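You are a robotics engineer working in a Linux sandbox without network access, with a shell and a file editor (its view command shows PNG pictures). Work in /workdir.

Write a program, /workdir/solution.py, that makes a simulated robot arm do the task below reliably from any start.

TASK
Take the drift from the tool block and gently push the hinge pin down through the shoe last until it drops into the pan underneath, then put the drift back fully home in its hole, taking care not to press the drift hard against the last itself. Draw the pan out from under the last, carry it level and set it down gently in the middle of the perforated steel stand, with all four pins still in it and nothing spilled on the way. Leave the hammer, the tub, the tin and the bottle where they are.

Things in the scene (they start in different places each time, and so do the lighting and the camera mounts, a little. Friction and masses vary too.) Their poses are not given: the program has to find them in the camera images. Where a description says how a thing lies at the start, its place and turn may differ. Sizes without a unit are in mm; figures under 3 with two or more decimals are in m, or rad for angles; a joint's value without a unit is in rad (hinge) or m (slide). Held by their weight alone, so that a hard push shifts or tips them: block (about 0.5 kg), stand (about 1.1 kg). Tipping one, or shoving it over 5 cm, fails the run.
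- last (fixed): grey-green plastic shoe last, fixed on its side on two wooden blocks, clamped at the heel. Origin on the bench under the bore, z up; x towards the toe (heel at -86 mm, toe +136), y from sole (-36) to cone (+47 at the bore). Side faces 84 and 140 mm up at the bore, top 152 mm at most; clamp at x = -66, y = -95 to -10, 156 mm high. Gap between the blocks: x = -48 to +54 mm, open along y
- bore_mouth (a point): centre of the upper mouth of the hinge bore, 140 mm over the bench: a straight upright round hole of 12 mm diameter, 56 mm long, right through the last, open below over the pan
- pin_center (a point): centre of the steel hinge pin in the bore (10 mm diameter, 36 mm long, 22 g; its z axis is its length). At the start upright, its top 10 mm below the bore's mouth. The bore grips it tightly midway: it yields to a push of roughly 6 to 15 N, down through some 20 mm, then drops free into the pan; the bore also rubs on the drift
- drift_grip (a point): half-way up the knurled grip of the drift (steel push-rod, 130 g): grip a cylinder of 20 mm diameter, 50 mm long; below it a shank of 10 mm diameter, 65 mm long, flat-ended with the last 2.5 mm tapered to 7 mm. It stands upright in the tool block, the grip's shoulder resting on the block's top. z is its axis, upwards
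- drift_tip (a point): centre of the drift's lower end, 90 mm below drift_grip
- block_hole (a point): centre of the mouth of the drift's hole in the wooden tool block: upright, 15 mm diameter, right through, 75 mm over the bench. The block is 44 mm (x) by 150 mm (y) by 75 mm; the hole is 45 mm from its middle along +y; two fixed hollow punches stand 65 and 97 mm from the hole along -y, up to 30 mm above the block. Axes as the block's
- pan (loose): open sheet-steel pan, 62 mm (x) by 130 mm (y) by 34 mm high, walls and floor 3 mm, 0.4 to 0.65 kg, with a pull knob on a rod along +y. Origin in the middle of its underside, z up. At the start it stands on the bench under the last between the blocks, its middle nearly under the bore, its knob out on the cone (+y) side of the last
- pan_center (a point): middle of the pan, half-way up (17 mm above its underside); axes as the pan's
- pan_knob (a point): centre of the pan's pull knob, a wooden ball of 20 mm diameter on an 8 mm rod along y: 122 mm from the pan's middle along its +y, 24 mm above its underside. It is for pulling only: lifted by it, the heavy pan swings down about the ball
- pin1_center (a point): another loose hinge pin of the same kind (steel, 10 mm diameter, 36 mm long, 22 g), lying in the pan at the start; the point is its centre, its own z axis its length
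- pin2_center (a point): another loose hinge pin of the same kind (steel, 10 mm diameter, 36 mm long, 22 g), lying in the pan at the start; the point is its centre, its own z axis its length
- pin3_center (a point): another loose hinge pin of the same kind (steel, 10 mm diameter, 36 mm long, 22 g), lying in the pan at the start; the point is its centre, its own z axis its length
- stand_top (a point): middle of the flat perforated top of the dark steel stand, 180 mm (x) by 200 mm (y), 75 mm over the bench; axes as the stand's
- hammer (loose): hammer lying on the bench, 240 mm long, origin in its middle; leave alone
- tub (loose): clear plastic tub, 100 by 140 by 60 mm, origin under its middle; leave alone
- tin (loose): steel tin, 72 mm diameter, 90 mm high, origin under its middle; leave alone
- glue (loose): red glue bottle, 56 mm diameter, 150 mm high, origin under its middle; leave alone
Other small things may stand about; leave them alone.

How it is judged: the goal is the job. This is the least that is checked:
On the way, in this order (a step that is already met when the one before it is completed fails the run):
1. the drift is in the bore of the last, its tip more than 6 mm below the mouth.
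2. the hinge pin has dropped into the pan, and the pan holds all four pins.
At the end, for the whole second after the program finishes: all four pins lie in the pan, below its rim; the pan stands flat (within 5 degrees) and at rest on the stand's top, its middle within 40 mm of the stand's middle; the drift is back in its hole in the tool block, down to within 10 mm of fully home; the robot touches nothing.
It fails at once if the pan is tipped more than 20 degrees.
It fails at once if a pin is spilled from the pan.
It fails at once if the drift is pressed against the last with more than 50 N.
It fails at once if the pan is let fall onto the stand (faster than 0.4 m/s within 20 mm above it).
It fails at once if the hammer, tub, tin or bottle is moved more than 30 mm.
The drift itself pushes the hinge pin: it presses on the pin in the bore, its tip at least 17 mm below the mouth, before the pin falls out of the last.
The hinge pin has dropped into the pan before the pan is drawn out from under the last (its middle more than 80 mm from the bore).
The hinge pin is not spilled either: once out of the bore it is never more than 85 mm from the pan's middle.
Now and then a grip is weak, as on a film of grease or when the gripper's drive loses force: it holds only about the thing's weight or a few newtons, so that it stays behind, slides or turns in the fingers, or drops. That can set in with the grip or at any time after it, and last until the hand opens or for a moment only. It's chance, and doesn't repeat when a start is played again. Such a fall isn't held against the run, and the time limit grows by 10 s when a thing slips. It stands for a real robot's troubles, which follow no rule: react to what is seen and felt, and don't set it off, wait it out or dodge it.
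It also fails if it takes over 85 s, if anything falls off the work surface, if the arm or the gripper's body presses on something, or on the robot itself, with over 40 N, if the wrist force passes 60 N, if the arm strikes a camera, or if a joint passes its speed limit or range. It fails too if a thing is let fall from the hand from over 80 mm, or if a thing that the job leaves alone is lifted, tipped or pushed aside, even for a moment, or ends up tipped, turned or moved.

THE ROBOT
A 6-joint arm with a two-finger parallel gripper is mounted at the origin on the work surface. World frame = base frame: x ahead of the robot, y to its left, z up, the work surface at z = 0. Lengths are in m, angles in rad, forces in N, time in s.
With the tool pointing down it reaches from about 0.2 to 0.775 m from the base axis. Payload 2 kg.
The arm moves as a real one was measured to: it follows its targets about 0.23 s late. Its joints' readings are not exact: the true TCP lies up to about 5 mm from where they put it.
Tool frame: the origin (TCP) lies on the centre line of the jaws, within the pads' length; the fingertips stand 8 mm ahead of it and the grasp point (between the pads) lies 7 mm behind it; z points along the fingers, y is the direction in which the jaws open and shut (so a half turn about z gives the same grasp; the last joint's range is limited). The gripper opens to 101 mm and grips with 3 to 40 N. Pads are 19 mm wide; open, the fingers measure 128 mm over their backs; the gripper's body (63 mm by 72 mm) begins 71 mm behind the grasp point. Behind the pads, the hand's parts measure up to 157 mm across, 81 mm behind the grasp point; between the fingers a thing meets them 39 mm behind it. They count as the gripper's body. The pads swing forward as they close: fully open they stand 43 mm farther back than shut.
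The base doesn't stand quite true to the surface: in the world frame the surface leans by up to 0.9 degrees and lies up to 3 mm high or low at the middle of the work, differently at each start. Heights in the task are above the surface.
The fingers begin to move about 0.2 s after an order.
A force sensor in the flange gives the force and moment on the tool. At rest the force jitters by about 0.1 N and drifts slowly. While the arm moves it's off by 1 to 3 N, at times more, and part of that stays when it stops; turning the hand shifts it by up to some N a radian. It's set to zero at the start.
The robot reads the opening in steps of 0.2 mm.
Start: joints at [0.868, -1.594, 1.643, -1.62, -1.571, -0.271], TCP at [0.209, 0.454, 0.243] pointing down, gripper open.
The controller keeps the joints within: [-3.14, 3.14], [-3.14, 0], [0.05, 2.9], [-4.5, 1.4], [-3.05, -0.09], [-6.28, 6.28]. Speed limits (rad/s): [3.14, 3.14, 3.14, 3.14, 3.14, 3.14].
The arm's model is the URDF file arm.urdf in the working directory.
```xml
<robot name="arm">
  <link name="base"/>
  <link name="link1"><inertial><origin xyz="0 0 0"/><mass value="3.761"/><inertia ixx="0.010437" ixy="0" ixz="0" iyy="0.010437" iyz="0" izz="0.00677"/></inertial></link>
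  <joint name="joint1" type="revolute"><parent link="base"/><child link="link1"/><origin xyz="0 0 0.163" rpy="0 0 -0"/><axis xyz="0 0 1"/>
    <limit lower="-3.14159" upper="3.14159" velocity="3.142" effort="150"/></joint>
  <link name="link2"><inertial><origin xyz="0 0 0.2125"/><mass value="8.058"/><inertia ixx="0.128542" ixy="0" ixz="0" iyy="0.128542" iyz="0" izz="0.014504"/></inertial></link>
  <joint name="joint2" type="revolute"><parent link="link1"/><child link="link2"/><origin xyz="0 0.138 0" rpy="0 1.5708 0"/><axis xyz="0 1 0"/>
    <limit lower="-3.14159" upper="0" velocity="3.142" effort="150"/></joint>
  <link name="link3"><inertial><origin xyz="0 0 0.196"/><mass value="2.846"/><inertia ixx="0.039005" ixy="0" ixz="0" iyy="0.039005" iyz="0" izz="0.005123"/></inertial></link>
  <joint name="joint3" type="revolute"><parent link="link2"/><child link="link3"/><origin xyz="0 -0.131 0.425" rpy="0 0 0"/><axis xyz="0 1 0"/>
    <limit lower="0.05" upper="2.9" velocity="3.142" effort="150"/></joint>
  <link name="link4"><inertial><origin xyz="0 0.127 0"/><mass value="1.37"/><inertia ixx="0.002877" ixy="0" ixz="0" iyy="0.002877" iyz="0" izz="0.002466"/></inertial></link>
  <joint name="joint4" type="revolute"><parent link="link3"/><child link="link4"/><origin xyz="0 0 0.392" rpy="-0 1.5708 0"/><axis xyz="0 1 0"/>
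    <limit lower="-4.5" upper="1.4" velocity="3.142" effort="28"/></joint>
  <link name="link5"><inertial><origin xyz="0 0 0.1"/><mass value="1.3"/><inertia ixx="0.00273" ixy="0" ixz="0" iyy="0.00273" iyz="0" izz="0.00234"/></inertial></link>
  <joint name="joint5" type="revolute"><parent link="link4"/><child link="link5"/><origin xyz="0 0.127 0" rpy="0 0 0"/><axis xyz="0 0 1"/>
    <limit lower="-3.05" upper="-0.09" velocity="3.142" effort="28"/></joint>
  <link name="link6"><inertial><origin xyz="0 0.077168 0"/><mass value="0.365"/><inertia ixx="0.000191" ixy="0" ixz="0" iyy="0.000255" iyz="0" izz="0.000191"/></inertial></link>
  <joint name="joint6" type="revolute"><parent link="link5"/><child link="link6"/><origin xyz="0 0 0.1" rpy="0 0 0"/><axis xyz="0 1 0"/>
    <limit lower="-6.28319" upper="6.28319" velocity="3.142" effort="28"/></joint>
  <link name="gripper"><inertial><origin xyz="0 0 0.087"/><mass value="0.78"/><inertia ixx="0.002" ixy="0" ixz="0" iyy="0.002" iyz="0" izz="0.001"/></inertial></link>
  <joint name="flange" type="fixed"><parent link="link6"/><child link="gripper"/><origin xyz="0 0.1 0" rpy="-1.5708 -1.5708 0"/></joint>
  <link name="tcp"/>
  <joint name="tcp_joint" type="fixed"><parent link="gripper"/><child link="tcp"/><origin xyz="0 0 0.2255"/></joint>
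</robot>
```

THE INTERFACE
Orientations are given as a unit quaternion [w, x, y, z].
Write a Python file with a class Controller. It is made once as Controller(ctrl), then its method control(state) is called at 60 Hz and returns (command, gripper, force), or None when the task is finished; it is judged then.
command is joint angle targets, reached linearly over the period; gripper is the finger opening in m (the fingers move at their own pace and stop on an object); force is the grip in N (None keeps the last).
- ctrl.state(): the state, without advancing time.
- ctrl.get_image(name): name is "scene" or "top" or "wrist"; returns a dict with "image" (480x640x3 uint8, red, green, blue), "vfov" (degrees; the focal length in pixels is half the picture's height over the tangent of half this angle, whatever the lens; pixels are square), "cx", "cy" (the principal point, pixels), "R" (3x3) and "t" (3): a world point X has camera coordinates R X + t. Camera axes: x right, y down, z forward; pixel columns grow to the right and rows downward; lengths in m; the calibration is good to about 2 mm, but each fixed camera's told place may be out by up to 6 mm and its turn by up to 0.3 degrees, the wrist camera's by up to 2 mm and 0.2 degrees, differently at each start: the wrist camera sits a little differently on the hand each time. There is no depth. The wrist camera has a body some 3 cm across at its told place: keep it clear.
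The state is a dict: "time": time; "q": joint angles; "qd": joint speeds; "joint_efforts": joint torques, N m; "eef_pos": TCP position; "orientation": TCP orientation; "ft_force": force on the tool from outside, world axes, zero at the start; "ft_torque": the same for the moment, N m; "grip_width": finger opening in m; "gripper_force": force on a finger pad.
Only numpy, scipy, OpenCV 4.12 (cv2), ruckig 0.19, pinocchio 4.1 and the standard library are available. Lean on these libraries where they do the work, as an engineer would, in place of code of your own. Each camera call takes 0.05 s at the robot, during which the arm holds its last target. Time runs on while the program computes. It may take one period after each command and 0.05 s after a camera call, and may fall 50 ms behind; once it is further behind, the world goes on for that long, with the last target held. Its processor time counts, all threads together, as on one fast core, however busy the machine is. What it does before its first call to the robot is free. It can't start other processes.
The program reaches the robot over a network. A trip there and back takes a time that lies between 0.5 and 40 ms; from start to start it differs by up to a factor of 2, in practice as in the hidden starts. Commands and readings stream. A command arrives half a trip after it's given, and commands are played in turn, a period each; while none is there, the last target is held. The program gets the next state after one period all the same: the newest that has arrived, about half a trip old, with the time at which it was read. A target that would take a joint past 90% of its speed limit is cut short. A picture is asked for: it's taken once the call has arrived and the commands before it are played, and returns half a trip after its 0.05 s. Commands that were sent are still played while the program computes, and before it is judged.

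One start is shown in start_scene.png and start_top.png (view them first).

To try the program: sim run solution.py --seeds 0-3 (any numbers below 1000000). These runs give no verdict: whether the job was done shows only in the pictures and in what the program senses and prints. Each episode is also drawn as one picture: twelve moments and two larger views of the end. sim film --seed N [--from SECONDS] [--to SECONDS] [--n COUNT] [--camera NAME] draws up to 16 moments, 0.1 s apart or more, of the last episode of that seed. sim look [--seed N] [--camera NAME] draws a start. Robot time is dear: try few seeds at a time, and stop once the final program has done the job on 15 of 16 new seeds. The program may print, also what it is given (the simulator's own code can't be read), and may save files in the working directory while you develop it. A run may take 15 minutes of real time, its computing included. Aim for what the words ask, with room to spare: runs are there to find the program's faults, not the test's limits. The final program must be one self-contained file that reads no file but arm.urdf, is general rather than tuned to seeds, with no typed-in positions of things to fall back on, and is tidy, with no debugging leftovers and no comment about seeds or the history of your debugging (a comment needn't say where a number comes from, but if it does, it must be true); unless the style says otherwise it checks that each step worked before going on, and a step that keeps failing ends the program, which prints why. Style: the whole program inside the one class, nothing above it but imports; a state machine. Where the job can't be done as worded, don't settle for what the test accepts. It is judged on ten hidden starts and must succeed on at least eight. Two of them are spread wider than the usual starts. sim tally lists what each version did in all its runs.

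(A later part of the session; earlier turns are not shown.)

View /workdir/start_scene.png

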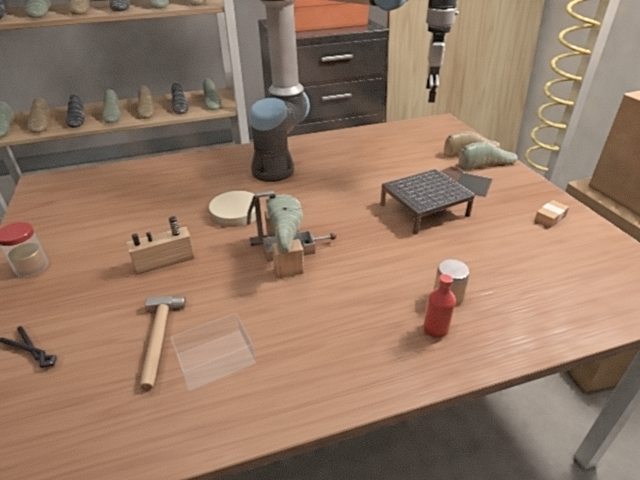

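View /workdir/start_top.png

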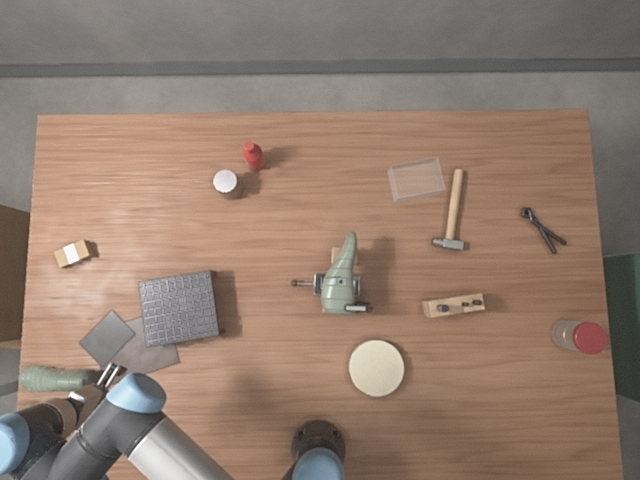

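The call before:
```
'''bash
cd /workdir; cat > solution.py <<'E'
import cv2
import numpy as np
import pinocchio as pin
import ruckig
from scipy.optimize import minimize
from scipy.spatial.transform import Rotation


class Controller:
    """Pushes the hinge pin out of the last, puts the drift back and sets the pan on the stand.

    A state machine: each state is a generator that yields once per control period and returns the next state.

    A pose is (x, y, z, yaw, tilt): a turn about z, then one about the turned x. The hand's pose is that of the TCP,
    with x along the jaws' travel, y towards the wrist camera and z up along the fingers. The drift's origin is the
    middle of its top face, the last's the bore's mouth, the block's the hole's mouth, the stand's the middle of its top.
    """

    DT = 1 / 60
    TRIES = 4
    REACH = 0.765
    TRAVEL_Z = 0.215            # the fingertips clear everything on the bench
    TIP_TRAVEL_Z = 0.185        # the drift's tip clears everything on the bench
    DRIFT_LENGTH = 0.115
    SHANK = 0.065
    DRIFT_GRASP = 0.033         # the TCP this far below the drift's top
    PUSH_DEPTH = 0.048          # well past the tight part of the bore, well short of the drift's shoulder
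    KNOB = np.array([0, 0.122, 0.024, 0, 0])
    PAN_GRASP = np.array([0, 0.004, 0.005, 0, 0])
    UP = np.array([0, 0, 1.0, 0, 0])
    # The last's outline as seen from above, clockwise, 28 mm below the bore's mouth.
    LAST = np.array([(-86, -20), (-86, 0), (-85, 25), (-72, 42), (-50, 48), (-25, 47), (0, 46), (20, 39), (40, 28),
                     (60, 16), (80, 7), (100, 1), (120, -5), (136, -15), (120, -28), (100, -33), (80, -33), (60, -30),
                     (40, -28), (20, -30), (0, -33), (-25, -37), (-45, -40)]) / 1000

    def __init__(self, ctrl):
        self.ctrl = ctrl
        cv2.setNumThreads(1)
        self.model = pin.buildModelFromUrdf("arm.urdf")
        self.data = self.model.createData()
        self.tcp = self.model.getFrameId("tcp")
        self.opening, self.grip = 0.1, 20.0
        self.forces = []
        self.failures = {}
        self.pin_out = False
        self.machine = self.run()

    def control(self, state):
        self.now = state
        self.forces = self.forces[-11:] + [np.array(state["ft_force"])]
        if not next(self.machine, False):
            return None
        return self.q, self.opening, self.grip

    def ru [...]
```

View /workdir/m.png

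```text
0 [0.94 2.17 3.1  1.8  1.57] 3 (28, np.float64(0.0), array([0.02]))
1 [0.94 2.14 3.17 1.07 1.43] 3 (35, np.float64(-0.59), array([0.0191]))
2 [0.96 2.09 3.13 0.89 1.49] 3 (28, np.float64(0.0), array([0.02]))
3 [0.96 2.07 3.09 0.93 1.4 ] 3 (51, np.float64(1.11), array([0.0212]))
4 [1.   1.77 3.09 0.94 1.35] 3 (57, np.float64(1.27), array([0.0201]))
5 [0.99 2.09 2.87 0.97 2.23] 3 (28, np.float64(0.0), array([0.02]))
6 [0.99 1.7  2.94 1.37 2.02] 3 (28, np.float64(0.0), array([0.02]))
7 [0.92 2.17 3.13 1.45 2.52] 3 (28, np.float64(0.0), array([0.02]))
8 [0.94 2.08 3.02 1.79 2.18] 3 (28, np.float64(0.0), array([0.02]))
9 [0.88 2.07 2.85 1.   1.83] 3 (29, np.float64(0.08), array([0.02]))
10 [0.98 2.11 2.92 1.06 1.59] 3 (28, np.float64(0.0), array([0.02]))
11 [0.96 1.93 3.15 1.08 2.62] 3 (28, np.float64(0.0), array([0.02]))
12 [0.88 2.13 3.07 1.35 1.94] 3 (28, np.float64(0.0), array([0.02]))
13 [0.89 2.04 2.85 1.55 1.58] 3 (28, np.float64(0.0), array([0.02]))
14 [0.98 1.96 2.98 1.1  2.26] 3 (28, np.float64(0.0), array([0.02]))
15 [0.96 1.81 2.98 1.66 2.1 ] 3 (28, np.float64(0.0), array([0.02]))
16 [0.86 2.13 3.2  1.12 1.66] 3 (28, np.float64(0.0), array([0.02]))
17 [0.97 2.02 2.79 1.12 1.46] 3 (28, np.float64(0.0), array([0.02]))
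18 [0.86 2.02 3.13 0.95 1.57] 3 None
19 [0.9  1.94 3.03 0.99 1.65] 3 (28, np.float64(0.0), array([0.02]))
20 [1.   1.72 3.02 1.04 1.61] 3 (29, np.float64(0.08), array([0.0222]))
21 [0.98 1.96 3.02 1.4  2.19] 3 (28, np.float64(0.0), array([0.02]))
22 [0.99 2.18 3.12 1.31 2.12] 3 (28, np.float64(0.0), array([0.02]))
23 [0.99 2.05 3.04 1.21 2.38] 3 (28, np.float64(0.0), array([0.02]))
24 [0.99 2.15 3.17 1.52 2.11] 3 (28, np.float64(0.0), array([0.02]))
25 [0.98 1.99 2.96 1.66 2.19] 3 (30, np.float64(0.16), array([0.0234]))
26 [0.97 1.88 3.12 1.56 2.38] 3 (28, np.float64(0.0), array([0.02]))
27 [0.92 1.92 3.01 1.35 2.22] 3 (31, np.float64(0.24), array([0.0236]))
28 [0.94 2.05 3.15 1.3  2.11] 3 (63, np.float64(1.43), array([0.0132]))
29 [0.89 2.05 3.13 1.46 2.13] 3 (28, np.float64(0.0), array([0.02]))
30 [0.93 2.15 3.06 1.43 2.33] 3 (30, np.float64(0.2), array([0.0207]))
31 [0.97 1.95 3.   1.44 2.2 ] 3 (28, np.float64(0.0), array([0.02]))
32 [0.93 2.14 3.19 1.43 2.17] 3 (31, np.float64(0.4), array([0.0121]))
33 [0.91 2.18 3.21 1.42 2.18] 3 (35, np.float64(-0.59), array([0.0191]))
34 [0.83 1.98 2.68 1.41 2.25] 3 (28, np.float64(0.0), array([0.02]))
35 [0.93 1.74 2.75 1.58 2.28] 3 (28, np.float64(0.0), array([0.02]))
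36 [0.96 2.02 3.16 1.64 2.31] 3 (28, np.float64(0.0), array([0.02]))
37 [0.94 2.26 3.18 1.34 2.25] 3 (31, np.float64(0.27), array([0.0208]))
38 [0.89 2.07 3.15 1.45 2.3 ] 3 (28, np.float64(0.0), array([0.02]))
39 [0.97 1.85 3.1  1.47 2.3 ] 3 (31, np.float64(0.24), array([0.0236]))
40 [0.94 1.99 2.84 1.38 2.13] 3 (28, np.float64(0.0), array([0.02]))
41 [0.97 1.8  3.17 1.31 2.06] 3 (37, np.float64(-0.69), array([0.0206]))
42 [0.95 2.   3.1  1.45 2.02] 3 (28, np.float64(0.0), array([0.02]))
43 [0.96 2.14 3.16 1.26 2.16] 3 (28, np.float64(0.0), array([0.02]))
44 [0.88 1.94 3.02 1.47 2.18] 3 (29, np.float64(0.11), array([0.02]))
45 [0.99 2.13 3.15 1.41 2.08] 3 (28, np.float64(0.0), array([0.02]))
46 [0.93 2.03 2.88 1.2  2.2 ] 3 (28, np.float64(0.0), array([0.02]))
47 [0.86 1.96 3.12 1.39 2.28] 3 (39, np.float64(-0.8), array([0.0216]))
(array([ 0.4816, -0.1063,  0.1452, -0.2129,  0.    ]), np.float64(0.7037531137466431)) 0.05
(array([ 0.4816, -0.1067,  0.1445, -0.2129,  0.    ]), np.float64(0.8021179437637329)) 0.05
(array([ 0.5157, -0.3557,  0.1224, -0.2129,  0.    ]), np.float64(0.653830885887146)) 0.06
(array([ 0.5161, -0.3548,  0.1247, -0.2129,  0.    ]), np.float64(0.8171007633209229)) 0.06
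(array([ 0.4822, -0.0997,  0.0027, -0.21  ,  0.    ]), np.float64(0.6256887912750244)) 0.22
(array([ 0.5153, -0.3553,  0.0724, -0.2129,  0.    ]), np.float64(0.7286335825920105)) 0.01
[-0.001  -0.0008  0.0242 -0.0035  0.0003]
(array([ 0.0002, -0.0017,  0.0242,  0.    ,  0.0003]), np.float64(0.8782504200935364)) 0.01
0.00018284639364387137 [ 0.0002 -0.0017  0.0244  0.      0.0003] 0.012579965000000026
9.916543953433082e-05 [ 0.0004 -0.0018  0.0243  0.      0.009 ] 0.37366775899999993
7.581054923322048e-05 [ 0.0003 -0.0018  0.0244  0.      0.0068] 0.38665829799999996
```

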